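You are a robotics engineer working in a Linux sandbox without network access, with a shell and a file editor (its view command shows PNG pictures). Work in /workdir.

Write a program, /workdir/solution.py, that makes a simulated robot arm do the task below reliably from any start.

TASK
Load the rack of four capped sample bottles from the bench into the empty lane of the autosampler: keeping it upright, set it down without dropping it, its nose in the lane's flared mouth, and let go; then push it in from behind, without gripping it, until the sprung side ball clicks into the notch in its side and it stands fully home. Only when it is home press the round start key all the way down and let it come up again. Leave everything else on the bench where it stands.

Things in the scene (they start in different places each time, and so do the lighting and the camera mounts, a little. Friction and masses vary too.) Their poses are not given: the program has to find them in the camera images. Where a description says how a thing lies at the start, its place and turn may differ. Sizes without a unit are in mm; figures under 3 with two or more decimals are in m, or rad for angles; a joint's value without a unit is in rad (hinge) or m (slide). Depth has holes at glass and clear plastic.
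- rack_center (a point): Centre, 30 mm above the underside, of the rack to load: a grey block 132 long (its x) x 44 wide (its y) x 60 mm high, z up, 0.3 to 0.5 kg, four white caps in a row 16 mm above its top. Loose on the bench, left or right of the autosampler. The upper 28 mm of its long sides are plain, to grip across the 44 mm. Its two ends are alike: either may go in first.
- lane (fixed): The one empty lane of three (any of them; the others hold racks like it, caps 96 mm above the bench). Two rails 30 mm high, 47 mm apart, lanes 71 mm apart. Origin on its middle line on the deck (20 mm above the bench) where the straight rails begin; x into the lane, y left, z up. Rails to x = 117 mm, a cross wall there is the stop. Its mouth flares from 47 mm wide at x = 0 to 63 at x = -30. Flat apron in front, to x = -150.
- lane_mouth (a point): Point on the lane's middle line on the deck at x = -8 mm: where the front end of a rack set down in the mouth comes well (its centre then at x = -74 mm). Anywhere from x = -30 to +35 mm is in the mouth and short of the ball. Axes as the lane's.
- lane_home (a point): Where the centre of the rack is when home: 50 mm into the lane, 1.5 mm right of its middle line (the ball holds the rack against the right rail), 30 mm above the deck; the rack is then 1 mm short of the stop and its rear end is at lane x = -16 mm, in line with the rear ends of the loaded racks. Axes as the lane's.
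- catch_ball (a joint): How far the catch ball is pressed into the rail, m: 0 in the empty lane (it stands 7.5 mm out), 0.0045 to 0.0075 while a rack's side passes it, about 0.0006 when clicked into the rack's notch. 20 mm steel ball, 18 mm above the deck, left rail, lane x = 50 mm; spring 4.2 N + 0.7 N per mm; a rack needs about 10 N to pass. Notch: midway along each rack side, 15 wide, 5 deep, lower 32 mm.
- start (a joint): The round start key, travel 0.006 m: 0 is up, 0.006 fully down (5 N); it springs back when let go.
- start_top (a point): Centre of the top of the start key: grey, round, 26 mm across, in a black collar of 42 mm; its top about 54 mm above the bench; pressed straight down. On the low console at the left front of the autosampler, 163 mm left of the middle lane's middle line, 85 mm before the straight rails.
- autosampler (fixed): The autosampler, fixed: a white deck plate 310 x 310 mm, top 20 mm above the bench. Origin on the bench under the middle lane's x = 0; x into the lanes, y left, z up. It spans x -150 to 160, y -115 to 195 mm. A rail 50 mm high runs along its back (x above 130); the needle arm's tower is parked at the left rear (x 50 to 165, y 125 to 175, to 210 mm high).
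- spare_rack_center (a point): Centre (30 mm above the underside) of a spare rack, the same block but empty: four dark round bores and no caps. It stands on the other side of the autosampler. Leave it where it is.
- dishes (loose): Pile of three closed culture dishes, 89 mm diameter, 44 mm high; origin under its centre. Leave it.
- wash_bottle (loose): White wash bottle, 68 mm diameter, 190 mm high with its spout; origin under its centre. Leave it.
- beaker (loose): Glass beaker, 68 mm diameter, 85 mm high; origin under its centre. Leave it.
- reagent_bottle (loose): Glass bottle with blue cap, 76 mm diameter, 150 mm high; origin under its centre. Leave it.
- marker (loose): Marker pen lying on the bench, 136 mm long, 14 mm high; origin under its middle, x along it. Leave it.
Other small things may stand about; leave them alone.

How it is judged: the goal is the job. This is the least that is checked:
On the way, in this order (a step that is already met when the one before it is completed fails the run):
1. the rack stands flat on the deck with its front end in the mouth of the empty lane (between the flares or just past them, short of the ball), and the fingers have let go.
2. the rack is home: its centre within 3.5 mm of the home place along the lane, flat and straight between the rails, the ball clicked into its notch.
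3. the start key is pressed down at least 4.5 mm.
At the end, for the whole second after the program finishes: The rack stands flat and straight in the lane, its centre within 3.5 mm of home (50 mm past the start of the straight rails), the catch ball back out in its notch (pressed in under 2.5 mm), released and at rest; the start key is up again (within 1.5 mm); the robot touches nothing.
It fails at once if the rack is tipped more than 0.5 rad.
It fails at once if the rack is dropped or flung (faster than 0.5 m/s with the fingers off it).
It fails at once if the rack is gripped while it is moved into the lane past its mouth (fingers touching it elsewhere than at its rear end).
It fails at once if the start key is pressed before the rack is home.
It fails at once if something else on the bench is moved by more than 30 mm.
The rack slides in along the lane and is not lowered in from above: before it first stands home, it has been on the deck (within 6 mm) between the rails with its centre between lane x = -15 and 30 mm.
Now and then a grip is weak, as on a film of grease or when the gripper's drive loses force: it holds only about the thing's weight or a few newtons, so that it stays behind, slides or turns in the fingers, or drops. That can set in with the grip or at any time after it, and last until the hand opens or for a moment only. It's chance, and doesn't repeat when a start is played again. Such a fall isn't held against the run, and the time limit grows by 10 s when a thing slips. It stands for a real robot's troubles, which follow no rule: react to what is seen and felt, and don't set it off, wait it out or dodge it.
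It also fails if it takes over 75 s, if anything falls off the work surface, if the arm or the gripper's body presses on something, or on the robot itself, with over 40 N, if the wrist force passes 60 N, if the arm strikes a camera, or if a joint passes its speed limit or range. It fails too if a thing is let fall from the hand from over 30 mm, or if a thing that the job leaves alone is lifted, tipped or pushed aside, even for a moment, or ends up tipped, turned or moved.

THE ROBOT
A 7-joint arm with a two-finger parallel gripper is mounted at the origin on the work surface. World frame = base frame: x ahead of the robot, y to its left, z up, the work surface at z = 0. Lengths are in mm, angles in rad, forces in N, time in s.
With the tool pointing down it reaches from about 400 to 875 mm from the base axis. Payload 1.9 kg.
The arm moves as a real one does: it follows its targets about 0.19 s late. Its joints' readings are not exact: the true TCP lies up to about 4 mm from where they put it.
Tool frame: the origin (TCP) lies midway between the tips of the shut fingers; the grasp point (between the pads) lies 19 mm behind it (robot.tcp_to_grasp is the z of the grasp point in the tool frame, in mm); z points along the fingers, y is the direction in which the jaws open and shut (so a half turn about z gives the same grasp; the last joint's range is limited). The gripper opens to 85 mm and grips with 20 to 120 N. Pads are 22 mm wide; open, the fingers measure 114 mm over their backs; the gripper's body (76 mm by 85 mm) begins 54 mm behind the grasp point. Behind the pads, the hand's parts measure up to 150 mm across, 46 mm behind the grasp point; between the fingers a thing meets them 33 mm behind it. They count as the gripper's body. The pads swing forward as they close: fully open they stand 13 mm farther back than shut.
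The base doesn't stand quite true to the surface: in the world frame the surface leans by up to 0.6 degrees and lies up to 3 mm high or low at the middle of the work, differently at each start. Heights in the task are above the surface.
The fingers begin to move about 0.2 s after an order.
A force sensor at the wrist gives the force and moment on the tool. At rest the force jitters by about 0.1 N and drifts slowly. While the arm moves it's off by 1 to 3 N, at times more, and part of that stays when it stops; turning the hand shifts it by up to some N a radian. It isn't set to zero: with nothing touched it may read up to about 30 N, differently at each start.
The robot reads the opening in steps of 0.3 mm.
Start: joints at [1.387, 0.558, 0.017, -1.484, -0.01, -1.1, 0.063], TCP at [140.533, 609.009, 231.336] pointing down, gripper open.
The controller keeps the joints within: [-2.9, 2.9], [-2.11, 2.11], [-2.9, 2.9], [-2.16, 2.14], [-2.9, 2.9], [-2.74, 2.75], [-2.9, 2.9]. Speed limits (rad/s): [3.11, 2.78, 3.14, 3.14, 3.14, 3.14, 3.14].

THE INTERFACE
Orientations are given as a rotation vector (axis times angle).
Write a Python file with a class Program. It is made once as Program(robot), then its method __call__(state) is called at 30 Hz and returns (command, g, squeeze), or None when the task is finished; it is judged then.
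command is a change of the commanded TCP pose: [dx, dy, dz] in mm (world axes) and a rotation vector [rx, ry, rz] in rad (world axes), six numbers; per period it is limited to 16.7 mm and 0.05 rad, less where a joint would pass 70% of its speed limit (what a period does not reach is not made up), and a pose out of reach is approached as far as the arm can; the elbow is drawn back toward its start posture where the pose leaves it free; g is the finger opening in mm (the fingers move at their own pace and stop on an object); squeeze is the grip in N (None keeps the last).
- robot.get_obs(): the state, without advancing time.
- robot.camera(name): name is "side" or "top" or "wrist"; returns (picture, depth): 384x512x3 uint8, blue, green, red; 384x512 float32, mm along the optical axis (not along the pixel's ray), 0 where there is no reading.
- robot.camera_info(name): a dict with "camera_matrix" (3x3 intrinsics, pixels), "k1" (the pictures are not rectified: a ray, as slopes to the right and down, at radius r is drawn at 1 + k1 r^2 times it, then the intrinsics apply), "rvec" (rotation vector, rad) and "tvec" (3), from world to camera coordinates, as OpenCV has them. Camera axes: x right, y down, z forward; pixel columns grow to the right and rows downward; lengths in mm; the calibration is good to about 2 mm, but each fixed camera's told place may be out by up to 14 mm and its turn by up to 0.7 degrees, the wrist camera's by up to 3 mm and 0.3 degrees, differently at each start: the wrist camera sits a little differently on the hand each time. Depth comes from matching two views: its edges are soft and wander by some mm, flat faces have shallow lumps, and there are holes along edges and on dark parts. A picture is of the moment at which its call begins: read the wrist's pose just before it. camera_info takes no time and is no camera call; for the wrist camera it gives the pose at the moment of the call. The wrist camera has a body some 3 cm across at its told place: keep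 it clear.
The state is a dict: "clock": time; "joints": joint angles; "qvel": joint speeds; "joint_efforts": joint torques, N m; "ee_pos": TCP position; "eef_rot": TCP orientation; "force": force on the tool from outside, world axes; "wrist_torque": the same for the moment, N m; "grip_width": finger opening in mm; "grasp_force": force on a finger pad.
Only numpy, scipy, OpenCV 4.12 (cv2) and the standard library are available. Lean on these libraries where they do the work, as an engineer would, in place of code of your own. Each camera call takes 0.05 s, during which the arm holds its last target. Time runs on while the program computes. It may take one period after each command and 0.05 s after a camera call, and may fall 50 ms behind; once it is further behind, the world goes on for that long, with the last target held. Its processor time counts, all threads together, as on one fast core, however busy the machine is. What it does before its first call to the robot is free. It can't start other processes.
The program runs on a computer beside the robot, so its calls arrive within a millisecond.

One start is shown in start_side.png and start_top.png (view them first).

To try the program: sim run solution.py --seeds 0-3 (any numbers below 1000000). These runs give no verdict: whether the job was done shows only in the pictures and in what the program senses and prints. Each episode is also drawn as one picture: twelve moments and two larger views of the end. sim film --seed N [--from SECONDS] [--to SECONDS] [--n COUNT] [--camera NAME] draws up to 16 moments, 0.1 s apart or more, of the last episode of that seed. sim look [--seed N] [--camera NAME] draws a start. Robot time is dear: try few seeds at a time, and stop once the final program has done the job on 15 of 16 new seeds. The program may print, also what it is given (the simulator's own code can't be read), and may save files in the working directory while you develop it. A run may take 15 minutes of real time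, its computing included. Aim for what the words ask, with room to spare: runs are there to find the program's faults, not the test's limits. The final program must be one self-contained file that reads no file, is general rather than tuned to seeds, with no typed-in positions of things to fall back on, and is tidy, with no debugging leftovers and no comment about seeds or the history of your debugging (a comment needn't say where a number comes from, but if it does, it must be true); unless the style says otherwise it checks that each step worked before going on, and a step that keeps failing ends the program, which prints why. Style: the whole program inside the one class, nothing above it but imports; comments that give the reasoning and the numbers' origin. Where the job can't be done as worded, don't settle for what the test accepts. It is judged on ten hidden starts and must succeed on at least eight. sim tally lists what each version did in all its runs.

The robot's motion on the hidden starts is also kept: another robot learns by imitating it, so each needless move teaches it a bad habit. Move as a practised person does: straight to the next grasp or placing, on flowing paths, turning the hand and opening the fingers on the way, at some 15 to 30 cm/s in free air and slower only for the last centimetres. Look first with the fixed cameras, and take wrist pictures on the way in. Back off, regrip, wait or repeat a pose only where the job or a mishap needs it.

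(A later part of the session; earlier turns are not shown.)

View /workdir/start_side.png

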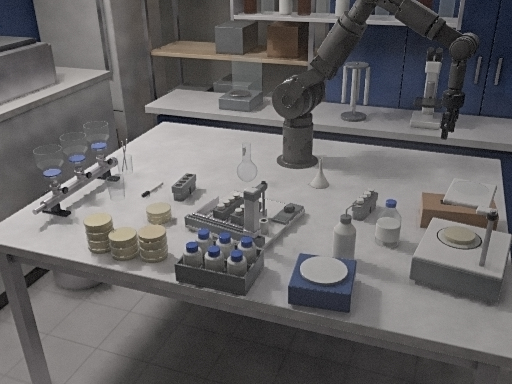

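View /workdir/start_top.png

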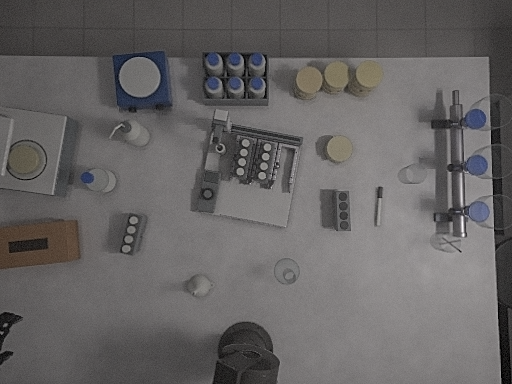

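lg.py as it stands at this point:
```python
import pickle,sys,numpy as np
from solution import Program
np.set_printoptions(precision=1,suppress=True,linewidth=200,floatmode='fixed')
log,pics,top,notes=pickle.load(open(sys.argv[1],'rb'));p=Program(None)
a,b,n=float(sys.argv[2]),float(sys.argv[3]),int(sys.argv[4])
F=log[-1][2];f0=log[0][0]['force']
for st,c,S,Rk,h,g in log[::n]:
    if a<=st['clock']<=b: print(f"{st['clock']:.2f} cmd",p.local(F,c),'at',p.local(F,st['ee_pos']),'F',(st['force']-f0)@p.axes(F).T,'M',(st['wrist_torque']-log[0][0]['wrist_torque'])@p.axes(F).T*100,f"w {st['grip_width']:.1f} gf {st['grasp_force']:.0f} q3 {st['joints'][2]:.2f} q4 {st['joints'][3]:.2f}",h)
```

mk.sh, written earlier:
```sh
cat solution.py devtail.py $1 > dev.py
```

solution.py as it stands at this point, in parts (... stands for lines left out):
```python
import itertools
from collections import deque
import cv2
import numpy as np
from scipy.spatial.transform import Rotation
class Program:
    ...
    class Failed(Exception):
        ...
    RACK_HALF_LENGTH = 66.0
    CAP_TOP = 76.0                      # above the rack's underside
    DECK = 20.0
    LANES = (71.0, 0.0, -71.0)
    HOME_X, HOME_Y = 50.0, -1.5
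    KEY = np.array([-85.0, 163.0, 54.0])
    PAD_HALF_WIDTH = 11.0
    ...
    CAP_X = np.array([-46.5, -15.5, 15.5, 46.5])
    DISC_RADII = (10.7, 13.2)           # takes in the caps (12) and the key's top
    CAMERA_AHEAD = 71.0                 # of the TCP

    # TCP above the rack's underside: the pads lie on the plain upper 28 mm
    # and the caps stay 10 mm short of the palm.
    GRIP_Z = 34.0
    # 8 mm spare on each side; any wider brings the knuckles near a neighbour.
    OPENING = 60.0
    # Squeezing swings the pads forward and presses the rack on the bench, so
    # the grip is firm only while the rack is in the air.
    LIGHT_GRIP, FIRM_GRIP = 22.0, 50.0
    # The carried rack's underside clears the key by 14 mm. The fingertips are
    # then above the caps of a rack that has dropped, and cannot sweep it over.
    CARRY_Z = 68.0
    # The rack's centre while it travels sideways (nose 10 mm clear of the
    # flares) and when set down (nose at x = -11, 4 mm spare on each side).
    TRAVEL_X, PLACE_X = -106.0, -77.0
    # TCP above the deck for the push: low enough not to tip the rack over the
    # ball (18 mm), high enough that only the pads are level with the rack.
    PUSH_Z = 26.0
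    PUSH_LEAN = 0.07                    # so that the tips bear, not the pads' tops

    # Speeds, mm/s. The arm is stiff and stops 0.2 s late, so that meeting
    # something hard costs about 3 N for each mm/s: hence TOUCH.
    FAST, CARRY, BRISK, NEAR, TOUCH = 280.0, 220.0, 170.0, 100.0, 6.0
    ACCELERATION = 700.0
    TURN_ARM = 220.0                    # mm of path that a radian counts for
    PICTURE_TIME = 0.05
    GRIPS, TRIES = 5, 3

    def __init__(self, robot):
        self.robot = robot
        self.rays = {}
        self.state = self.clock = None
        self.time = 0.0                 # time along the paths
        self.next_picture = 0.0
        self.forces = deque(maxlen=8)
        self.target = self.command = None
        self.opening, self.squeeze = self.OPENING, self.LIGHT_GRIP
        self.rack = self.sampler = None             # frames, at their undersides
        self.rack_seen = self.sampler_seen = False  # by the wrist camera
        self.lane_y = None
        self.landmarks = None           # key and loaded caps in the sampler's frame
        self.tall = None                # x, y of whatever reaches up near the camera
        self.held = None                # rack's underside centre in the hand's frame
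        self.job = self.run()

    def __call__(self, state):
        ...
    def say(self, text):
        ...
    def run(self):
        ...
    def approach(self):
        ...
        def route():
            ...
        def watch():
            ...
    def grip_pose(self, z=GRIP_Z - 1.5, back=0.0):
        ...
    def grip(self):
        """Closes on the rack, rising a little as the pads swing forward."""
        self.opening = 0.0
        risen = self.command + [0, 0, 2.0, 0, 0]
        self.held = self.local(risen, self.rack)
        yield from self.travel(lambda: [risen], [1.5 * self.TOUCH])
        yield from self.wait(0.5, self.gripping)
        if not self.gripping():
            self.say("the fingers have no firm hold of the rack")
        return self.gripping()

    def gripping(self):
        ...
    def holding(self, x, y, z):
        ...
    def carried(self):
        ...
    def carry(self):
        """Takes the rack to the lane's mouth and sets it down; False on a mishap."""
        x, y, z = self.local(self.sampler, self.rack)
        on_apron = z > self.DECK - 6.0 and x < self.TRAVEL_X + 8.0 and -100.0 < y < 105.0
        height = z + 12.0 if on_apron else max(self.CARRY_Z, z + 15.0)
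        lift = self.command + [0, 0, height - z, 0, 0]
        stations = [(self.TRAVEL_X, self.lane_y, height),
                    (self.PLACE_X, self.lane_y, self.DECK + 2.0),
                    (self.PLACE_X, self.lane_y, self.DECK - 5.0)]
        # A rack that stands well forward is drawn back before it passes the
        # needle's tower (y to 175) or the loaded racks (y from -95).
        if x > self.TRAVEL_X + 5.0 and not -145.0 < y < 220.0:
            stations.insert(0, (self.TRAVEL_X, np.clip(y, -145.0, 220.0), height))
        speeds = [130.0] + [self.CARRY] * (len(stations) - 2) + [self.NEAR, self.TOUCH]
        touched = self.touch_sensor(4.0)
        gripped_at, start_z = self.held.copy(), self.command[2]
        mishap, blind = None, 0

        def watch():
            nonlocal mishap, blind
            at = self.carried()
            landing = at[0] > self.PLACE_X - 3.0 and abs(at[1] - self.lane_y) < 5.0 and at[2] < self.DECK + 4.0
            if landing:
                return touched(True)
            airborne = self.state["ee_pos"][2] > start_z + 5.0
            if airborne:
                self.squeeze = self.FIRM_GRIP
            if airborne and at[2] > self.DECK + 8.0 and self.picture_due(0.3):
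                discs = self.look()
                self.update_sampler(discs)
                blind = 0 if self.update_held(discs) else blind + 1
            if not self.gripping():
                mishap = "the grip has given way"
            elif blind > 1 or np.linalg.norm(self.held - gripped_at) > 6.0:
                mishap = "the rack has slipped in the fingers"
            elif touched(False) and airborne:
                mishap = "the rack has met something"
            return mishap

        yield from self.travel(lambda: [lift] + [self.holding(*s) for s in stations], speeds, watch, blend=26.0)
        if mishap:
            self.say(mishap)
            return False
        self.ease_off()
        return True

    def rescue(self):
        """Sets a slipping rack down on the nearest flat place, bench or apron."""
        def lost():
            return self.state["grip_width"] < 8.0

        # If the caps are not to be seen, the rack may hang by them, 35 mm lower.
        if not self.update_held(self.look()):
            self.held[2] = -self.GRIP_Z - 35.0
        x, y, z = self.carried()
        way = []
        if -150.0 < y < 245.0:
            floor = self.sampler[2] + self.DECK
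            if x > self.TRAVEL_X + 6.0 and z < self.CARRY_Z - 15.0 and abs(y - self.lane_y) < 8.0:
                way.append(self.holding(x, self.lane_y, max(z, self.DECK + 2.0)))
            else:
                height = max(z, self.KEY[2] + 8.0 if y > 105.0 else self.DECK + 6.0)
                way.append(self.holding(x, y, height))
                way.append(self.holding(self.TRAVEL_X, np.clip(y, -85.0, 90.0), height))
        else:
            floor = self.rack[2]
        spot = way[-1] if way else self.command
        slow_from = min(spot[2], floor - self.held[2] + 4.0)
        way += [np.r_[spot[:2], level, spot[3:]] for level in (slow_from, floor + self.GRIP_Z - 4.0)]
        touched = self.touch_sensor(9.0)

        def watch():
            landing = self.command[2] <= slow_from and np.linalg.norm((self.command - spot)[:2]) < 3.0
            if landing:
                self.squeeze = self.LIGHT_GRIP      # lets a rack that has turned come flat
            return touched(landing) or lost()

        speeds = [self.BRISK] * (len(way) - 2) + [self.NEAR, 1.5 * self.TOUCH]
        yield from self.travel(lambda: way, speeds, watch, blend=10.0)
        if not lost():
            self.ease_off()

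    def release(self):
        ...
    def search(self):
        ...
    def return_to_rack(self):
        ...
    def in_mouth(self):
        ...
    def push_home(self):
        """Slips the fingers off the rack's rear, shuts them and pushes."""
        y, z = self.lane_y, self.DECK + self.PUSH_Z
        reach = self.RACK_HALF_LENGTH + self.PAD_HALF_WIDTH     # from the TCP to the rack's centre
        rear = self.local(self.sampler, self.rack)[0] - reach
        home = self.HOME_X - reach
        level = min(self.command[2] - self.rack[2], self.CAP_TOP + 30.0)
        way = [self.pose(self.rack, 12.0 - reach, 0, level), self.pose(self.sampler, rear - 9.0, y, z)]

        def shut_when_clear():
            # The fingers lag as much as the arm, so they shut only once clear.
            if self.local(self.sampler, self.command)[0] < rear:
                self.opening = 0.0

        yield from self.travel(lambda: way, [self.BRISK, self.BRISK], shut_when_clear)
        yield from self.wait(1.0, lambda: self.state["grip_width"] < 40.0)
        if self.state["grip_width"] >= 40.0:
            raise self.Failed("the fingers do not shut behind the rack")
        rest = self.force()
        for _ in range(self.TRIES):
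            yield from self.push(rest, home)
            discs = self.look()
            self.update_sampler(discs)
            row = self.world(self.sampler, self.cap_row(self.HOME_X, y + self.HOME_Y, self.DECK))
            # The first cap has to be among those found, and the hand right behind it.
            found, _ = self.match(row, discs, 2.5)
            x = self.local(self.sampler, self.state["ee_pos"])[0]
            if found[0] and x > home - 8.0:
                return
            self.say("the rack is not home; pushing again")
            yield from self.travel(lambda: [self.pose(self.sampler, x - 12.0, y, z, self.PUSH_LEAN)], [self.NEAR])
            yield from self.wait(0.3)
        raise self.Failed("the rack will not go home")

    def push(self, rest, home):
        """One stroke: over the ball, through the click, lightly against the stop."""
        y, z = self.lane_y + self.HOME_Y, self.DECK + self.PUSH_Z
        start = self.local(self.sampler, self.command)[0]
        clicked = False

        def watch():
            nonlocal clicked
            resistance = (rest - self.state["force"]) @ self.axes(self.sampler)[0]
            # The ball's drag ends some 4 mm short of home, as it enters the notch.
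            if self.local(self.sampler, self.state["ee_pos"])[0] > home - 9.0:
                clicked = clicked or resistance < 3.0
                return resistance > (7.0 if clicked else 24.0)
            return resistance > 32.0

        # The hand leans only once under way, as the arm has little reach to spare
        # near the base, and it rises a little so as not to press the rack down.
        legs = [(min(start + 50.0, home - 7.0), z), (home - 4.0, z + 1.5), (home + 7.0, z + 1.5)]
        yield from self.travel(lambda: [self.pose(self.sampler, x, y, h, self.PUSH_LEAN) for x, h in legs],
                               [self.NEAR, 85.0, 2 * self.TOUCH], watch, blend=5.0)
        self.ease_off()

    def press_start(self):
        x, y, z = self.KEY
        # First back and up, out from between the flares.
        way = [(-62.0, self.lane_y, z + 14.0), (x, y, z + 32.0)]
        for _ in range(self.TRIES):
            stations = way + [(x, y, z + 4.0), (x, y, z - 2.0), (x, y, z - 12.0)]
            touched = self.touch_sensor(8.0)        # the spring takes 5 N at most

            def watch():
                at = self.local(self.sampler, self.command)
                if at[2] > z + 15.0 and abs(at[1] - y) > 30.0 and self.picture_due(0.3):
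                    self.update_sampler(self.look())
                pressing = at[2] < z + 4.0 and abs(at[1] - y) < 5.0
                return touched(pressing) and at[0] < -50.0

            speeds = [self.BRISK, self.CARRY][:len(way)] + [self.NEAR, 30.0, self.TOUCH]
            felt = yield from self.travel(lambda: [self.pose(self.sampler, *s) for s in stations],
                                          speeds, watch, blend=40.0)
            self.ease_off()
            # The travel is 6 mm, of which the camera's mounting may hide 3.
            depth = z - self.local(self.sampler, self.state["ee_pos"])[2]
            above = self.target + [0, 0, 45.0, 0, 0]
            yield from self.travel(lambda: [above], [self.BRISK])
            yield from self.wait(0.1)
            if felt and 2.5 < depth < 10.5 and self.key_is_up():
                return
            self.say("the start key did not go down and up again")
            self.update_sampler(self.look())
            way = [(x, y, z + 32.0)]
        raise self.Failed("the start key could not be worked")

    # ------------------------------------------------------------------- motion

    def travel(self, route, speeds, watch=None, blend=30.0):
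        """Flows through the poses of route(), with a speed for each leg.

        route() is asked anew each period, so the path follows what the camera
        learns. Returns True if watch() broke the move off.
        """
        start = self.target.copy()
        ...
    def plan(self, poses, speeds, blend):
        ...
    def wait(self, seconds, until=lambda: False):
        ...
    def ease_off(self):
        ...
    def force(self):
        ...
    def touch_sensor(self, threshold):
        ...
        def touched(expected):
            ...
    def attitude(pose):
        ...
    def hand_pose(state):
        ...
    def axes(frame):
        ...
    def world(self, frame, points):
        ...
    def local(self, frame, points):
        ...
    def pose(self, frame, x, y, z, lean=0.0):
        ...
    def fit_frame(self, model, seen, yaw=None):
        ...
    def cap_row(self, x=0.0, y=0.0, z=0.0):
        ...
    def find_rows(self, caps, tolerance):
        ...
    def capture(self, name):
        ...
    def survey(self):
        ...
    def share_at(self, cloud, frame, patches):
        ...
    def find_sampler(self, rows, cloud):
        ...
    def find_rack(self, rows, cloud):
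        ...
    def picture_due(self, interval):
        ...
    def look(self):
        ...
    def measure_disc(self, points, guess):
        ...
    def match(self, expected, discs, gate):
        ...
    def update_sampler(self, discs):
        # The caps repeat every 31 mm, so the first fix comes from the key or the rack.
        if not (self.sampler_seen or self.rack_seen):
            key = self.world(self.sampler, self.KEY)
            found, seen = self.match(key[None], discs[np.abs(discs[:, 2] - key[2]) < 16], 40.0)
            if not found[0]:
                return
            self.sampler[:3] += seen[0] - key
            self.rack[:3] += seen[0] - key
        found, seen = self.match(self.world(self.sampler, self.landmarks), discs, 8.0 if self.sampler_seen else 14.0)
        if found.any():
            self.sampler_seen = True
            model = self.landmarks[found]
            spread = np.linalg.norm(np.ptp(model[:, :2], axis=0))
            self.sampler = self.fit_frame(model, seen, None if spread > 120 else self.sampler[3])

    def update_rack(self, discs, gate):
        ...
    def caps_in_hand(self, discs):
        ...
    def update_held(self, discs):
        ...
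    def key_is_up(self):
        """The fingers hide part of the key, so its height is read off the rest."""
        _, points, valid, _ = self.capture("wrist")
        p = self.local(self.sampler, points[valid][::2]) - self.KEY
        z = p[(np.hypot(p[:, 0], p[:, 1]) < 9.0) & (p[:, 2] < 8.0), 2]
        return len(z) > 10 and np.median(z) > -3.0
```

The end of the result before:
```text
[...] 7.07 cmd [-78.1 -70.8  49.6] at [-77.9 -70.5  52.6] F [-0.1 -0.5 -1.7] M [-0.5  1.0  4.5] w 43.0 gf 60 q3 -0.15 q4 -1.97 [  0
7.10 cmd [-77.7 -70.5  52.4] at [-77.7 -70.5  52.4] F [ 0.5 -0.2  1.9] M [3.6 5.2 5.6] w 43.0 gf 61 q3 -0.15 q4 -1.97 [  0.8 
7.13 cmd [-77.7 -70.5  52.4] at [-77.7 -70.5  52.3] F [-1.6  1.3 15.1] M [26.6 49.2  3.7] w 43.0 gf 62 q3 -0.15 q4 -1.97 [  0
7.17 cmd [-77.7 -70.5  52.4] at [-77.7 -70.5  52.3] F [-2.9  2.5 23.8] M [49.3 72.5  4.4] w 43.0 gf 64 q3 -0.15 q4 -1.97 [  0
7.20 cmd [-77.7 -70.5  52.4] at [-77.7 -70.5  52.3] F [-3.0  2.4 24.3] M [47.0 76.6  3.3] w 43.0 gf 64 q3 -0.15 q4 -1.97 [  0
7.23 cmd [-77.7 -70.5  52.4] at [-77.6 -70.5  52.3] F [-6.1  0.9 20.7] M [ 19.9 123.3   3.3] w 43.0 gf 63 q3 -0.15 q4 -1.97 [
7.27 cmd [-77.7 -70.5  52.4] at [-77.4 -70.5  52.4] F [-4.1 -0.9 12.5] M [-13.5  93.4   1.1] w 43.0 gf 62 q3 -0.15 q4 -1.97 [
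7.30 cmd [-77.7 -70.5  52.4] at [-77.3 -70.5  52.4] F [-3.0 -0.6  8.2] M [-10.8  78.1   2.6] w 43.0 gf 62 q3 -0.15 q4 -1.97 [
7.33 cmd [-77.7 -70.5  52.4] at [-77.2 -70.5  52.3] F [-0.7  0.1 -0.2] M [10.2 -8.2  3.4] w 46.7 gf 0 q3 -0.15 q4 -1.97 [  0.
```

```bash
cd /workdir; python3 - <<'E'
s=open('solution.py').read()
def rep(a,b):
    global s
    assert s.count(a)==1,(a,s.count(a)); s=s.replace(a,b)
rep("""    # Squeezing swings the pads forward and presses the rack on the bench, so
    # the grip is firm only while the rack is in the air.
    LIGHT_GRIP, FIRM_GRIP = 22.0, 50.0""","""    # The rack weighs 5 N at most. A light grip presses it less on the bench as
    # the pads swing forward, and gives before a hard landing can load the
    # wrist; the firm one is for a rack that has begun to slip.
    LIGHT_GRIP, FIRM_GRIP = 24.0, 70.0""")
rep("""            if airborne:
                self.squeeze = self.FIRM_GRIP
""","")
rep("""    # something hard costs about 3 N for each mm/s: hence TOUCH.
    FAST, CARRY, BRISK, NEAR, TOUCH = 280.0, 220.0, 170.0, 100.0, 6.0""","""    # something hard costs some 4 N for each mm/s: hence TOUCH.
    FAST, CARRY, BRISK, NEAR, TOUCH = 280.0, 220.0, 170.0, 100.0, 5.0""")
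rep("self.DECK + 2.0),\n                    (self.PLACE_X, self.lane_y, self.DECK - 5.0)]","self.DECK + 1.0),\n                    (self.PLACE_X, self.lane_y, self.DECK - 7.0)]")
rep("[self.NEAR, self.TOUCH]\n        touched = self.touch_sensor(4.0)","[self.NEAR, 0.8 * self.TOUCH]\n        touched = self.touch_sensor(3.5)")
rep("[risen], [1.5 * self.TOUCH]","[risen], [2 * self.TOUCH]")
rep("85.0, 2 * self.TOUCH]","85.0, 2.5 * self.TOUCH]")
rep("rear - 9.0","rear - 13.0"); rep("self.command)[0] < rear:","self.command)[0] < rear - 5.0:")
rep("""        # If the caps are not to be seen""","""        self.squeeze = self.FIRM_GRIP
        # If the caps are not to be seen""")
rep("        self.tall = None ","        self.key_offset = 0.0           # the key's seen height less its told one\n        self.tall = None ")
rep("""        x, y, z = self.KEY
        # First""","""        x, y, z = self.KEY + [0, 0, self.key_offset]
        # First""")
open('solution.py','w').write(s)
# key height kept in world terms
s=s.replace("        self.key_offset = 0.0           # the key's seen height less its told one\n","        self.key_z = None               # world height of the key's top, as last seen\n")
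rep("""        x, y, z = self.KEY + [0, 0, self.key_offset]
""","""        # The bench leans, so the key's own height is better than the frame's.
        x, y, z = self.KEY
        if self.key_z is not None:
            z = self.key_z - self.sampler[2]
        level = self.sampler[2]

        def key_frame():
            return np.r_[self.sampler[:2], level, self.sampler[3]]

""")
a=s.index("    def press_start");b=s.index("    # ------------------------------------------------------------------- motion")
s=s[:a]+'''    def press_start(self):
        """Presses the key until it is felt to bottom, and sees it come up again."""
        # First back and up, out from between the flares.
        way = [self.pose(self.sampler, -62.0, self.lane_y, self.KEY[2] + 14.0)]
        for _ in range(self.TRIES):
            touched = self.touch_sensor(8.0)        # the spring takes 5 N at most

            def watch():
                x, y, z = self.local(self.key(), self.command)
                if z > 15.0 and abs(y) > 30.0 and self.picture_due(0.3):
                    self.update_sampler(self.look())
                # At first the hand is still coming off the rack.
                return touched(z < 4.0 and abs(y) < 5.0) and x < 35.0

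            felt = yield from self.travel(
                lambda: way + [self.pose(self.key(), 0, 0, z) for z in (32.0, 4.0, -2.5, -13.0)],
                [self.BRISK] * len(way) + [self.CARRY, self.NEAR, 35.0, self.TOUCH], watch, blend=40.0)
            self.ease_off()
            # The travel is 6 mm, of which the camera's mounting may hide 3.
            depth = self.key()[2] - self.state["ee_pos"][2]
            above = self.target + [0, 0, 45.0, 0, 0]
            yield from self.travel(lambda: [above], [self.BRISK])
            yield from self.wait(0.1)
            if felt and 2.5 < depth < 10.5 and self.key_is_up():
                return
            self.say("the start key did not go down and up again")
            way = []
        raise self.Failed("the start key could not be worked")

    def key(self):
        """Frame on the key's top. The bench leans, so its own height is used if seen."""
        x, y, z = self.world(self.sampler, self.KEY)
        return np.array([x, y, z if self.key_z is None else self.key_z, self.sampler[3]])

'''+s[b:]
rep("            self.sampler_seen = True\n","            self.sampler_seen = True\n            if found[0]:\n                self.key_z = seen[0, 2]\n")
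rep("self.local(self.sampler, points[valid][::2]) - self.KEY","self.local(self.key(), points[valid][::2])")
open('solution.py','w').write(s)
E
sed -i 's/VERB=1/VERB=0/' devtail.py; rm data/run_*; sh mk.sh; sim run dev.py --seeds 5-10;  sim run dev.py --seeds 27
```

```text
seed 5: ran (15.48 s)
  peaks (forces smoothed over 0.04 s; joint_speed as a share of its limit): {'wrist_N': 18.1, 'joint_speed': 0.17}
  printed:
    14.2 s: the rack is home and the start key has been pressed
    /workdir/data/run_441_433.pkl lane -71.0
    peaks [(3.4, 17), (7.5, 16), (9.8, 14), (10.8, 15), (13.7, 18)] flare clearance 4.5 q3max 0.25 late 0
seed 6: ran (15.87 s)
  peaks (forces smoothed over 0.04 s; joint_speed as a share of its limit): {'wrist_N': 19.92, 'joint_speed': 0.16}
  printed:
    14.6 s: the rack is home and the start key has been pressed
    /workdir/data/run_494_361.pkl lane -71.0
    peaks [(3.6, 21), (7.2, 15), (9.6, 14), (10.6, 13), (14.1, 17)] flare clearance 4.4 q3max 0.25 late 0
seed 7: ran (17.6 s)
  peaks (forces smoothed over 0.04 s; joint_speed as a share of its limit): {'wrist_N': 21.4, 'joint_speed': 0.21}
  printed:
    16.3 s: the rack is home and the start key has been pressed
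    /workdir/data/run_523_-389.pkl lane 71.0
    peaks [(6.1, 19), (10.1, 22), (12.3, 23), (13.4, 16), (15.8, 15)] flare clearance 4.0 q3max 0.34 late 0
seed 8: ran (15.45 s)
  peaks (forces smoothed over 0.04 s; joint_speed as a share of its limit): {'wrist_N': 20.32, 'joint_speed': 0.18}
  printed:
    14.2 s: the rack is home and the start key has been pressed
    /workdir/data/run_471_341.pkl lane -71.0
    peaks [(3.5, 20), (9.4, 14), (10.6, 14), (13.6, 17)] flare clearance 4.8 q3max 0.24 late 0
seed 9: ran (16.05 s)
  peaks (forces smoothed over 0.04 s; joint_speed as a share of its limit): {'wrist_N': 19.63, 'joint_speed': 0.21}
  printed:
    14.8 s: the rack is home and the start key has been pressed
    /workdir/data/run_437_-264.pkl lane 0.0
    peaks [(5.6, 20), (8.2, 13), (11.5, 13), (14.2, 17)] flare clearance 1.9 q3max 0.37 late 0
seed 10: ran (15.17 s)
  peaks (forces smoothed over 0.04 s; joint_speed as a share of its limit): {'wrist_N': 31.87, 'joint_speed': 0.17}
  printed:
    13.9 s: the rack is home and the start key has been pressed
    /workdir/data/run_357_295.pkl lane -71.0
    peaks [(3.5, 18), (6.9, 36), (9.2, 17), (10.5, 16), (13.3, 22)] flare clearance 4.7 q3max 0.33 late 0
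seed 5 drawn, picture: /workdir/pics/film_23_5.png
seed 6 drawn, picture: /workdir/pics/film_23_6.png
seed 7 drawn, picture: /workdir/pics/film_23_7.png
seed 8 drawn, picture: /workdir/pics/film_23_8.png
seed 9 drawn, picture: /workdir/pics/film_23_9.png
seed 10 drawn, picture: /workdir/pics/film_23_10.png
6 run
seed 27: ran (14.67 s)
  peaks (forces smoothed over 0.04 s; joint_speed as a share of its limit): {'wrist_N': 24.0, 'joint_speed': 0.16}
  printed:
    13.4 s: the rack is home and the start key has been pressed
    /workdir/data/run_560_380.pkl lane 0.0
    peaks [(3.7, 19), (9.4, 26), (10.5, 14), (12.8, 19)] flare clearance 4.3 q3max 0.21 late 0
seed 27 drawn, picture: /workdir/pics/film_24_27.png
1 run
```

```bash
cd /workdir; python3 lg.py data/run_357_295.pkl 6.3 7.2 1| cut -c1-140; echo; python3 lg.py data/run_560_380.pkl 8.4 10.7 2| cut -c1-125; echo; python3 lg.py data/run_437_-264.pkl 6.9 8.4 2| cut -c1-150
```

View /workdir/pics/film_23_7.png

```text
6.33 cmd [-84.9 -73.0  68.4] at [-99.0 -72.4  90.4] F [ 0.9  0.2 -5.4] M [ -5.6  16.3 -39.8] w 43.6 gf 28 q3 -0.28 q4 -1.85 [  0.2   1.9 -37
6.37 cmd [-83.1 -72.9  65.4] at [-97.1 -72.5  87.0] F [ 0.4 -0.1 -5.4] M [ -3.8  20.9 -39.9] w 43.6 gf 28 q3 -0.28 q4 -1.85 [  0.2   1.9 -37
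6.40 cmd [-81.3 -72.9  62.5] at [-95.3 -72.5  84.0] F [-0.4 -0.1 -4.2] M [ -2.9  27.9 -40.2] w 43.6 gf 28 q3 -0.27 q4 -1.84 [  0.2   1.9 -37
6.43 cmd [-79.8 -72.8  60.1] at [-93.3 -72.6  81.0] F [-0.8 -0.9 -3.4] M [ -3.5  25.3 -40.1] w 43.6 gf 28 q3 -0.27 q4 -1.84 [  0.2   1.9 -37
6.47 cmd [-78.8 -72.8  58.2] at [-91.0 -72.6  77.9] F [-0.3 -0.2 -3.1] M [ -5.3  24.5 -37.2] w 43.6 gf 28 q3 -0.26 q4 -1.84 [  0.2   1.9 -37
6.50 cmd [-78.5 -72.8  57.0] at [-88.7 -72.6  74.8] F [-0.0 -0.1 -3.8] M [ -3.7  21.7 -40.1] w 43.6 gf 28 q3 -0.26 q4 -1.83 [  0.2   1.9 -37
6.53 cmd [-78.4 -72.7  56.4] at [-86.6 -72.6  71.6] F [-0.0  0.4 -4.5] M [ -2.8  22.0 -38.7] w 43.6 gf 28 q3 -0.25 q4 -1.83 [  0.2   1.9 -37
6.57 cmd [-78.4 -72.7  56.2] at [-84.8 -72.5  68.4] F [-0.2 -0.3 -4.8] M [ -2.0  21.0 -37.9] w 43.6 gf 28 q3 -0.25 q4 -1.83 [  0.2   1.9 -37
6.60 cmd [-78.4 -72.7  56.1] at [-83.2 -72.4  65.5] F [-0.0  0.0 -4.0] M [ -2.1  19.9 -39.3] w 43.6 gf 28 q3 -0.25 q4 -1.83 [  0.2   1.9 -37
6.63 cmd [-78.4 -72.7  55.9] at [-82.0 -72.3  62.9] F [ 1.0  0.9 -4.8] M [ -1.3  17.6 -40.3] w 43.6 gf 28 q3 -0.24 q4 -1.82 [  0.2   1.9 -37
6.67 cmd [-78.4 -72.7  55.8] at [-81.2 -72.3  60.8] F [ 0.7 -0.7 -5.0] M [ -0.4  20.7 -40.1] w 43.6 gf 28 q3 -0.24 q4 -1.82 [  0.2   1.9 -37
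6.70 cmd [-78.4 -72.7  55.6] at [-80.7 -72.3  59.2] F [ 0.8 -0.2 -4.4] M [ -0.5  22.0 -38.9] w 43.6 gf 28 q3 -0.24 q4 -1.82 [  0.2   1.9 -37
6.73 cmd [-78.4 -72.7  55.5] at [-80.2 -72.3  58.1] F [ 0.1 -0.0 -4.7] M [ -2.6  22.9 -39.4] w 43.6 gf 28 q3 -0.23 q4 -1.82 [  0.2   1.9 -37
6.77 cmd [-78.4 -72.7  55.3] at [-79.8 -72.3  57.5] F [-0.2 -0.1 -4.4] M [ -3.7  24.3 -38.3] w 43.6 gf 28 q3 -0.23 q4 -1.82 [  0.2   1.9 -37
6.80 cmd [-78.4 -72.7  55.2] at [-79.3 -72.4  57.3] F [-0.2  0.1 -2.5] M [ -2.7  41.6 -38.8] w 43.6 gf 28 q3 -0.23 q4 -1.82 [  0.2   1.9 -37
6.83 cmd [-79.0 -72.4  57.1] at [-79.0 -72.4  57.1] F [-0.8  0.4  0.0] M [  1.6  66.9 -40.7] w 43.6 gf 29 q3 -0.23 q4 -1.82 [  0.2   1.9 -37
6.87 cmd [-79.0 -72.4  57.1] at [-78.7 -72.5  57.0] F [-2.9  1.1  8.5] M [  2.3 115.0 -42.2] w 43.6 gf 30 q3 -0.22 q4 -1.82 [  0.2   1.9 -37
6.90 cmd [-79.0 -72.4  57.1] at [-78.6 -72.6  56.9] F [-5.7  2.9 23.0] M [ 36.6 165.9 -42.7] w 43.6 gf 32 q3 -0.22 q4 -1.82 [  0.2   1.9 -37
6.93 cmd [-79.0 -72.4  57.1] at [-78.5 -72.7  56.9] F [-7.6  4.3 35.3] M [ 72.0 202.9 -40.1] w 43.6 gf 33 q3 -0.22 q4 -1.82 [  0.2   1.9 -37
6.97 cmd [-79.0 -72.4  57.1] at [-78.4 -72.8  56.9] F [-7.8  3.8 34.3] M [ 68.3 204.7 -42.1] w 43.6 gf 33 q3 -0.22 q4 -1.82 [  0.2   1.9 -37
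7.00 cmd [-79.0 -72.4  57.1] at [-78.3 -72.8  56.9] F [-5.5  1.5 20.4] M [ 24.2 159.4 -39.2] w 43.6 gf 31 q3 -0.22 q4 -1.82 [  0.2   1.9 -37
7.03 cmd [-79.0 -72.4  57.1] at [-78.1 -72.8  56.9] F [-3.4 -0.3 11.3] M [ -3.3 124.7 -39.0] w 43.6 gf 30 q3 -0.22 q4 -1.82 [  0.2   1.9 -37
7.07 cmd [-79.8 -72.4  57.1] at [-77.3 -72.7  56.8] F [ 0.5  0.2 -0.3] M [ -0.9  20.5 -39.0] w 47.1 gf 0 q3 -0.22 q4 -1.82 [  0.2   1.9 -37.
7.15 cmd [-80.6 -72.4  57.1] at [-76.2 -72.3  56.6] F [ 0.4  0.0 -0.3] M [ -1.4  22.8 -37.0] w 58.7 gf 0 q3 -0.21 q4 -1.82 [  0.2   1.9 -37.
7.18 cmd [-82.5 -72.4  57.1] at [-76.0 -72.2  56.7] F [ 0.1  0.0 -0.4] M [ -1.7  24.4 -39.2] w 60.0 gf 0 q3 -0.21 q4 -1.82 [  0.2   1.9 -37.

8.43 cmd [-153.9   -1.1   45.2] at [-164.3   -0.1   46.6] F [-0.2 -0.3  0.2] M [-3.8  3.1 -0.9] w 11.6 gf 0 q3 -0.15 q4 -2.12
8.50 cmd [-147.5   -1.3   45.2] at [-163.9   -0.2   46.6] F [-0.1 -0.2  0.1] M [-3.7  2.3 -1.0] w 1.7 gf 0 q3 -0.15 q4 -2.12 
8.57 cmd [-141.1   -1.5   45.2] at [-163.2   -0.3   46.6] F [-1.0 -0.6 -0.1] M [-3.7  3.9 -0.8] w 0.0 gf 0 q3 -0.15 q4 -2.12 
8.63 cmd [-134.8   -1.6   45.2] at [-159.4   -0.2   46.6] F [ 0.4 -0.7  0.0] M [-4.5  6.9 -1.2] w 0.0 gf 0 q3 -0.15 q4 -2.12 
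8.70 cmd [-128.4   -1.8   45.2] at [-152.2   -0.1   46.8] F [-7.3  1.0  2.1] M [ 15.3 100.3  -2.0] w 0.0 gf 2 q3 -0.15 q4 -2.
8.77 cmd [-122.0   -2.0   45.2] at [-145.2   -0.4   46.7] F [-1.8  0.4  2.2] M [ 0.9 38.9 -0.7] w 0.0 gf 1 q3 -0.15 q4 -2.10 
8.83 cmd [-115.8   -2.1   45.2] at [-138.2   -1.4   46.6] F [-1.1  0.3  2.0] M [ 0.1 38.8  0.2] w 0.0 gf 1 q3 -0.15 q4 -2.09 
8.90 cmd [-110.0   -2.1   45.3] at [-131.4   -2.5   46.5] F [-2.4 -0.2  1.6] M [-3.9 38.3 -1.4] w 0.0 gf 1 q3 -0.15 q4 -2.08 
8.97 cmd [-104.3   -2.1   45.4] at [-124.7   -2.5   46.4] F [-3.0  0.5  1.7] M [-3.2 38.5 -0.3] w 0.0 gf 1 q3 -0.15 q4 -2.07 
9.03 cmd [-98.6  -2.1  45.5] at [-117.8   -2.1   46.3] F [-2.6  0.4  1.2] M [-1.5 38.7 -0.4] w -0.0 gf 1 q3 -0.14 q4 -2.05 [ 
9.10 cmd [-93.0  -2.0  45.6] at [-110.2   -1.8   46.4] F [-2.2  0.4  0.2] M [-4.3 20.1 -0.5] w 0.0 gf 0 q3 -0.14 q4 -2.04 [ 1
9.17 cmd [-87.3  -2.0  45.7] at [-104.5   -1.4   46.4] F [-2.4  0.2  1.3] M [-2.6 37.9 -1.1] w 0.0 gf 1 q3 -0.14 q4 -2.03 [ 1
9.23 cmd [-81.6  -2.0  45.8] at [-99.2  -1.3  46.3] F [-2.6  0.2  2.0] M [-1.7 41.7 -0.2] w 0.0 gf 1 q3 -0.14 q4 -2.01 [ 15.7
9.30 cmd [-76.0  -2.0  45.9] at [-93.6  -1.5  46.4] F [-2.7  0.4  2.0] M [-2.0 39.5 -0.3] w 0.0 gf 1 q3 -0.14 q4 -2.00 [ 15.7
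9.37 cmd [-70.3  -2.0  46.0] at [-90.6  -1.3  46.2] F [-17.3   1.7  18.2] M [ 36.0 268.5   6.6] w 0.0 gf 8 q3 -0.14 q4 -1.98 
9.43 cmd [-64.6  -1.9  46.1] at [-86.4  -1.2  46.1] F [-17.0   3.7  18.8] M [ 70.0 274.6  10.5] w 0.0 gf 8 q3 -0.14 q4 -1.97 
9.50 cmd [-59.0  -1.9  46.2] at [-79.9  -0.9  46.3] F [-11.5   4.4   7.6] M [ 82.2 181.3   9.7] w 0.0 gf 5 q3 -0.14 q4 -1.96 
9.57 cmd [-53.3  -1.9  46.3] at [-73.0  -0.5  46.4] F [-8.8  2.9  2.8] M [ 62.0 145.7   6.9] w 0.0 gf 4 q3 -0.13 q4 -1.94 [ 1
9.63 cmd [-47.6  -1.9  46.4] at [-67.3  -0.5  46.4] F [-10.2   3.7   6.7] M [ 68.4 167.1   7.9] w 0.0 gf 5 q3 -0.13 q4 -1.93 
9.70 cmd [-42.0  -1.8  46.5] at [-62.0  -0.4  46.4] F [-10.4   4.0   7.7] M [ 76.0 174.0   9.4] w 0.0 gf 5 q3 -0.13 q4 -1.91 
9.77 cmd [-36.3  -1.8  46.6] at [-56.2  -0.4  46.5] F [-10.1   3.4   5.3] M [ 64.7 160.2   7.8] w 0.0 gf 4 q3 -0.13 q4 -1.90 
9.83 cmd [-31.4  -1.8  46.7] at [-50.4  -0.4  46.6] F [-9.6  2.9  4.0] M [ 58.5 156.6   6.2] w 0.0 gf 4 q3 -0.13 q4 -1.88 [ 1
9.90 cmd [-28.4  -1.8  46.7] at [-44.8  -0.4  46.7] F [-8.5  2.5  4.5] M [ 58.2 157.1   6.0] w 0.0 gf 4 q3 -0.13 q4 -1.87 [ 1
9.97 cmd [-26.6  -1.8  46.7] at [-39.4  -0.4  46.7] F [-8.4  2.8  5.5] M [ 56.6 154.1   6.1] w 0.0 gf 4 q3 -0.12 q4 -1.85 [ 1
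10.03 cmd [-25.5  -1.8  46.7] at [-34.3  -0.4  46.8] F [-5.4  3.9  3.4] M [60.3 94.2  6.9] w -0.0 gf 2 q3 -0.12 q4 -1.84 [ 15
10.10 cmd [-24.7  -1.8  46.7] at [-29.5  -0.6  47.0] F [-0.2  0.4 -0.6] M [ 2.8  9.3 -0.2] w 0.0 gf 0 q3 -0.12 q4 -1.83 [ 15.
10.17 cmd [-23.8  -1.8  46.7] at [-27.2  -0.9  47.1] F [-2.3  1.6 -0.4] M [27.6 37.1  3.2] w 0.0 gf 1 q3 -0.12 q4 -1.83 [ 15.
10.23 cmd [-23.0  -1.8  46.7] at [-26.5  -0.9  47.1] F [-5.2  2.6  1.7] M [45.7 91.4  5.4] w 0.0 gf 2 q3 -0.12 q4 -1.82 [ 15.
10.30 cmd [-26.6  -0.9  47.3] at [-26.2  -0.9  47.1] F [-7.5  2.7  1.6] M [ 48.7 136.7   5.4] w -0.0 gf 4 q3 -0.11 q4 -1.82 [
10.42 cmd [-29.0  -0.8  48.8] at [-25.9  -0.8  47.1] F [-11.9   3.1   6.1] M [ 56.2 205.3   6.1] w -0.0 gf 6 q3 -0.11 q4 -1.8
10.48 cmd [-34.1  -0.6  51.7] at [-25.8  -0.8  47.0] F [-11.7   2.8   6.6] M [ 48.3 197.5   6.6] w -0.0 gf 5 q3 -0.11 q4 -1.8
10.55 cmd [-41.6  -0.4  56.1] at [-25.9  -0.9  47.1] F [-7.1  3.3  4.2] M [ 61.8 119.6   7.1] w -0.0 gf 3 q3 -0.11 q4 -1.82 [
10.62 cmd [-50.2   0.5  61.2] at [-26.3  -1.1  47.9] F [-0.0 -0.5 -0.6] M [-6.4  2.6 -1.4] w 0.0 gf 0 q3 -0.11 q4 -1.82 [ 15.
10.68 cmd [-56.7   3.7  65.1] at [-29.3  -1.2  50.9] F [ 1.0 -0.6 -0.6] M [-3.1 -3.0 -1.2] w 0.0 gf 0 q3 -0.11 q4 -1.82 [ 15.

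6.93 cmd [-128.7  -45.8  101.6] at [-146.0  -91.7  106.0] F [ 0.6  0.2 -3.0] M [ 0.4 -2.4  7.7] w 43.6 gf 25 q3 -0.19 q4 -1.91 [ -0.3  -0.8 -33.9]
7.00 cmd [-122.5  -33.0  101.6] at [-140.5  -80.4  105.9] F [-1.9 -0.5 -3.3] M [-13.4   5.7   4.1] w 43.6 gf 25 q3 -0.19 q4 -1.92 [ -0.3  -0.8 -33.9]
7.07 cmd [-116.7  -21.0  101.5] at [-134.8  -68.0  105.7] F [ 0.4  0.0 -4.4] M [-12.1   2.5   5.6] w 43.6 gf 25 q3 -0.19 q4 -1.92 [ -0.3  -0.8 -33.9]
7.13 cmd [-111.4  -12.0  100.0] at [-128.9  -54.1  105.4] F [ 0.2 -0.4 -4.6] M [-7.4 -1.1  6.9] w 43.6 gf 25 q3 -0.18 q4 -1.92 [ -0.3  -0.8 -33.9]
7.25 cmd [-102.0   -2.5   92.1] at [-120.1  -30.9  104.7] F [-0.2  0.2 -5.1] M [ 1.9 -4.3  5.9] w 43.6 gf 25 q3 -0.17 q4 -1.92 [ -0.2  -0.8 -33.9]
7.32 cmd [-97.0  -0.2  85.8] at [-116.5  -20.9  104.2] F [-2.0 -0.7 -3.6] M [-3.0 14.8  5.4] w 43.6 gf 25 q3 -0.17 q4 -1.91 [ -0.2  -0.8 -33.9]
7.38 cmd [-93.1   0.3  79.9] at [-111.2  -12.7  102.0] F [-0.9 -0.6 -2.5] M [-1.2  9.1  7.3] w 43.6 gf 25 q3 -0.16 q4 -1.91 [ -0.2  -0.8 -33.9]
7.45 cmd [-89.6   0.3  74.2] at [-104.1   -6.7   96.9] F [-0.1  0.2 -2.2] M [-1.2 -5.2  7.6] w 43.6 gf 25 q3 -0.15 q4 -1.90 [ -0.2  -0.8 -33.9]
7.57 cmd [-83.3   0.6  64.5] at [-95.9  -1.4  84.5] F [-0.6  0.7 -4.3] M [-4.4 -3.6  5.9] w 43.6 gf 25 q3 -0.14 q4 -1.89 [ -0.2  -0.9 -33.9]
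7.63 cmd [-79.7   0.7  59.0] at [-93.0  -0.3  78.3] F [-1.4  0.4 -3.9] M [-6.9  6.5  6.0] w 43.6 gf 25 q3 -0.14 q4 -1.89 [ -0.2  -0.9 -33.9]
7.70 cmd [-77.4   0.8  55.1] at [-88.9   0.6  72.7] F [-0.8 -0.3 -3.6] M [-8.7  1.9  6.5] w 43.6 gf 25 q3 -0.14 q4 -1.88 [ -0.2  -0.9 -33.9]
7.77 cmd [-77.1   0.9  53.6] at [-84.4   1.7  67.0] F [-0.2  0.3 -3.7] M [-7.2 -1.8  6.3] w 43.6 gf 25 q3 -0.13 q4 -1.87 [ -0.2  -0.9 -33.9]
7.83 cmd [-77.1   0.9  53.3] at [-80.8   3.0  61.5] F [ 1.2  0.4 -5.1] M [-5.4 -5.2  5.3] w 43.6 gf 25 q3 -0.13 q4 -1.87 [ -0.2  -0.9 -33.9]
7.90 cmd [-77.0   0.9  53.1] at [-78.9   3.6  57.3] F [ 0.2  0.4 -4.8] M [-4.6 -4.3  5.2] w 43.6 gf 25 q3 -0.12 q4 -1.86 [ -0.2  -0.9 -33.9]
7.97 cmd [-77.0   0.9  52.8] at [-78.1   3.3  55.0] F [-0.0 -0.2 -4.3] M [-7.1  0.2  5.4] w 43.6 gf 25 q3 -0.12 q4 -1.86 [ -0.2  -0.9 -33.9]
8.03 cmd [-77.8   3.0  54.6] at [-77.6   2.7  54.6] F [-2.1  1.5  8.2] M [60.0 21.7 10.2] w 43.6 gf 26 q3 -0.12 q4 -1.86 [ -0.2  -0.9 -33.9]
8.10 cmd [-77.8   3.0  54.6] at [-77.1   2.2  54.6] F [-2.6  0.7  9.2] M [48.4 34.7 11.3] w 43.6 gf 26 q3 -0.12 q4 -1.86 [ -0.2  -0.9 -33.9]
8.17 cmd [-77.8   3.0  54.6] at [-77.0   2.2  54.6] F [-3.8  0.4 11.7] M [38.5 52.4 15.2] w 43.6 gf 27 q3 -0.12 q4 -1.86 [ -0.2  -0.9 -33.9]
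8.23 cmd [-78.6   3.0  54.6] at [-76.7   2.3  54.4] F [-0.2 -0.2 -0.9] M [-5.0  0.8  5.2] w 47.1 gf 0 q3 -0.12 q4 -1.86 [ -0.2  -0.9 -33.9]
8.35 cmd [-81.3   2.9  54.6] at [-76.0   3.1  54.3] F [-0.6 -0.3 -0.3] M [-7.0 -0.8  6.1] w 60.0 gf 0 q3 -0.12 q4 -1.86 [ -0.2  -0.9 -33.9]
```

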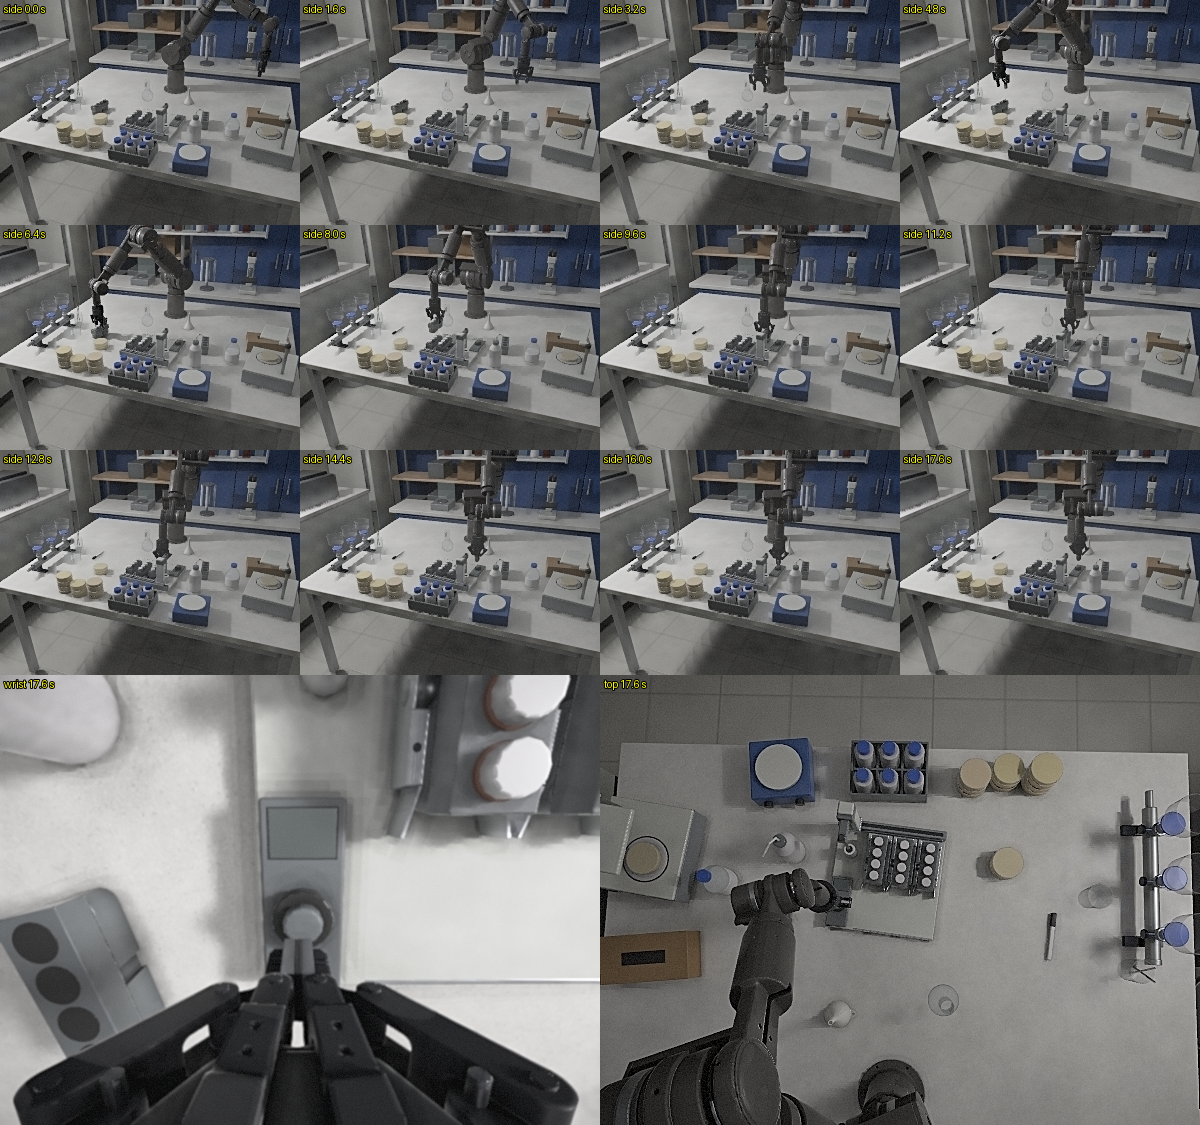

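```bash
cd /workdir; sed -i 's/TRAVEL_X, PLACE_X = -106.0, -77.0/TRAVEL_X, PLACE_X = -106.0, -80.0/; s/nose at x = -11, 4 mm spare/nose at x = -14, 5 mm spare/; s/self.DECK + 1.0),/self.DECK + 1.5),/' solution.py
cat > fault.py <<'E'

VERB=1
_B2=Program
class Program(_B2):
    # seed 5: stays behind; 6: slack over the bench; 8: slack over the apron; 9: slack in the last descent
    weak=0
    def __call__(s,st):
        if s.weak==1: st=dict(st); st['grasp_force']=25.0 if st['grip_width']<46 and st['grip_width']>40 else 0.
        return super().__call__(st)
    def fault(s,st,out):
        if out is None: return out
        key=round(s.log[0][3][0]/10); x,y,z=s.local(s.sampler,st['ee_pos'])
        if s.weak==0 and s.opening==0:
            if key==44 and s.log[0][3][1]>0: go=True
            elif key==49: go=y<400 and z>90
            elif key==47: go=y<110
            else: go=abs(y-s.lane_y)<12 and z<98
            if go: s.weak=1; print('fault at',st['clock'],x,y,z)
        if s.weak==1:
            if s.opening>0: s.weak=2
            elif not hasattr(s,'fell') :
                if st['force'][2]-s.log[0][0]['force'][2]>-1.5 and z>85: s.n=getattr(s,'n',0)+1
                if getattr(s,'n',0)>4: s.fell=1
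                return out[0],G,out[2]
        return out
G=44.0
E
sh mk.sh fault.py; sim run dev.py --seeds 5,6,8,9
```

```text
seed 5: ran (4.21 s)
  peaks (forces smoothed over 0.04 s; joint_speed as a share of its limit): {'wrist_N': 63.46, 'joint_speed': 0.14}
  printed:
    travel 0.08-2.98 broke=False at [-196.6  432.5   43.8] cmd [-197.1  430.7   31.8] held None w 60.0
    fault at 2.9833 -196.6226289384637 432.46555620357435 43.795967370222506
    travel 2.98-3.22 broke=False at [-197.2  431.    33.5] cmd [-197.1  430.7   33.8] held [  0.   -0.  -34.5] w 56.6
    travel 3.32-3.65 broke=True at [-197.7  430.    42.2] cmd [-197.1  430.7   65.1] held [ -0.1  -0.9 -42.9] w 44.0
    3.7 s: the grip has given way
    travel 3.70-4.15 broke=True at [-197.1  430.8   57.3] cmd [-197.1  430.7   48.7] held [  0.4  -0.9 -48.6] w 44.0
    HIGH FORCE
    /workdir/data/run_441_433.pkl lane -71.0
    peaks [(4.2, 79)] flare clearance 99.0 q3max 0.25 late 1
seed 6: ran (10.28 s)
  peaks (forces smoothed over 0.04 s; joint_speed as a share of its limit): {'wrist_N': 19.92, 'joint_speed': 0.15}
  printed:
    travel 0.08-3.20 broke=False at [-104.1  407.6   44.8] cmd [-105.2  405.8   32.4] held None w 60.0
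    travel 3.20-3.43 broke=False at [-105.1  406.2   34.2] cmd [-105.2  405.8   34.4] held [ -0.   -0.  -34.5] w 56.6
    fault at 4.3 -104.37644447507246 398.99343314444303 96.67621797537882
    travel 3.53-4.82 broke=True at [-103.5  305.2  104.9] cmd [-104.7  262.1  103.2] held [  0.2  -0.9 -33.7] w 44.0
    4.9 s: the grip has given way
    travel 4.87-5.58 broke=True at [-104.4  261.9   62.4] cmd [-104.7  262.1   44.7] held [  0.6  -1.  -39. ] w 5.8
    travel 6.12-7.07 broke=False at [-107.7  261.   156.4] cmd [-104.7  262.1  170. ] held [  0.6  -1.  -39. ] w 60.0
    travel 7.23-7.92 broke=False at [-103.9  261.1  228.6] cmd [-104.7  262.1  240. ] held [  0.6  -1.  -39. ] w 60.0
    travel 8.08-8.77 broke=False at [-104.2  262.6  298.2] cmd [-104.7  262.1  310. ] held [  0.6  -1.  -39. ] w 60.0
    9.0 s: giving up, the rack is not to be seen standing upright
    /workdir/data/run_494_361.pkl lane -71.0
    peaks [(3.6, 21)] flare clearance 99.0 q3max 0.25 late 1
seed 8: ran (6.62 s)
  peaks (forces smoothed over 0.04 s; joint_speed as a share of its limit): {'wrist_N': 76.55, 'joint_speed': 0.18}
  printed:
    travel 0.08-3.13 broke=False at [-58.1 364.7  42.9] cmd [-59.6 362.8  31.5] held None w 60.0
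    travel 3.13-3.37 broke=False at [-59.3 363.3  33.3] cmd [-59.6 362.8  33.5] held [  0.    0.  -34.5] w 56.6
    fault at 5.5 -103.9053095201062 104.43265939217103 104.99271307795549
    travel 3.47-6.02 broke=True at [-108.5  -10.6  105.2] cmd [-104.4  -49.   102.3] held [  0.2   1.1 -33.8] w 44.0
    6.1 s: the grip has given way
    travel 6.07-6.62 broke=True at [-102.1  -50.8   94.3] cmd [-106.5  -49.    72.5] held [  0.5   1.1 -40.1] w 31.0
    HIGH FORCE
    /workdir/data/run_471_341.pkl lane -71.0
    peaks [(3.5, 20), (6.6, 135)] flare clearance 99.0 q3max 0.24 late 1
seed 9: ran (16.45 s)
  peaks (forces smoothed over 0.04 s; joint_speed as a share of its limit): {'wrist_N': 19.63, 'joint_speed': 0.21}
  printed:
    travel 0.08-5.23 broke=False at [-201.2 -199.9   45.1] cmd [-202.7 -199.3   35. ] held None w 60.0
    travel 5.23-5.47 broke=False at [-202.1 -198.5   36.5] cmd [-202.7 -199.3   37. ] held [ -0.   -0.  -34.5] w 56.6
    fault at 7.45 -103.97034382044164 -6.283680633304395 97.26352762618576
    travel 5.57-8.37 broke=True at [-78.5   1.   54.3] cmd [-79.8   0.9  51.6] held [ -0.2  -0.9 -33.9] w 44.0
    travel 8.60-9.45 broke=False at [-153.3    2.3   50.1] cmd [-168.2    0.    46. ] held [ -0.2  -0.9 -33.9] w 60.0
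    travel 9.65-11.75 broke=True at [-26.3  -0.6  48.4] cmd [-22.8  -1.5  47.5] held [ -0.2  -0.9 -33.9] w 0.0
    travel 11.75-14.47 broke=True at [-84.9 163.6  47.3] cmd [-85.  163.   45.4] held [ -0.2  -0.9 -33.9] w -0.0
    travel 14.47-15.00 broke=False at [-87.8 164.1  80.2] cmd [-84.9 163.6  92.3] held [ -0.2  -0.9 -33.9] w 0.0
    15.2 s: the rack is home and the start key has been pressed
    /workdir/data/run_437_-264.pkl lane 0.0
    peaks [(5.6, 20), (10.8, 13), (11.9, 14), (14.6, 17)] flare clearance 2.8 q3max 0.37 late 0
seed 5 drawn, picture: /workdir/pics/film_28_5.png
seed 6 drawn, picture: /workdir/pics/film_28_6.png
seed 8 drawn, picture: /workdir/pics/film_28_8.png
seed 9 drawn, picture: /workdir/pics/film_28_9.png
4 run
```

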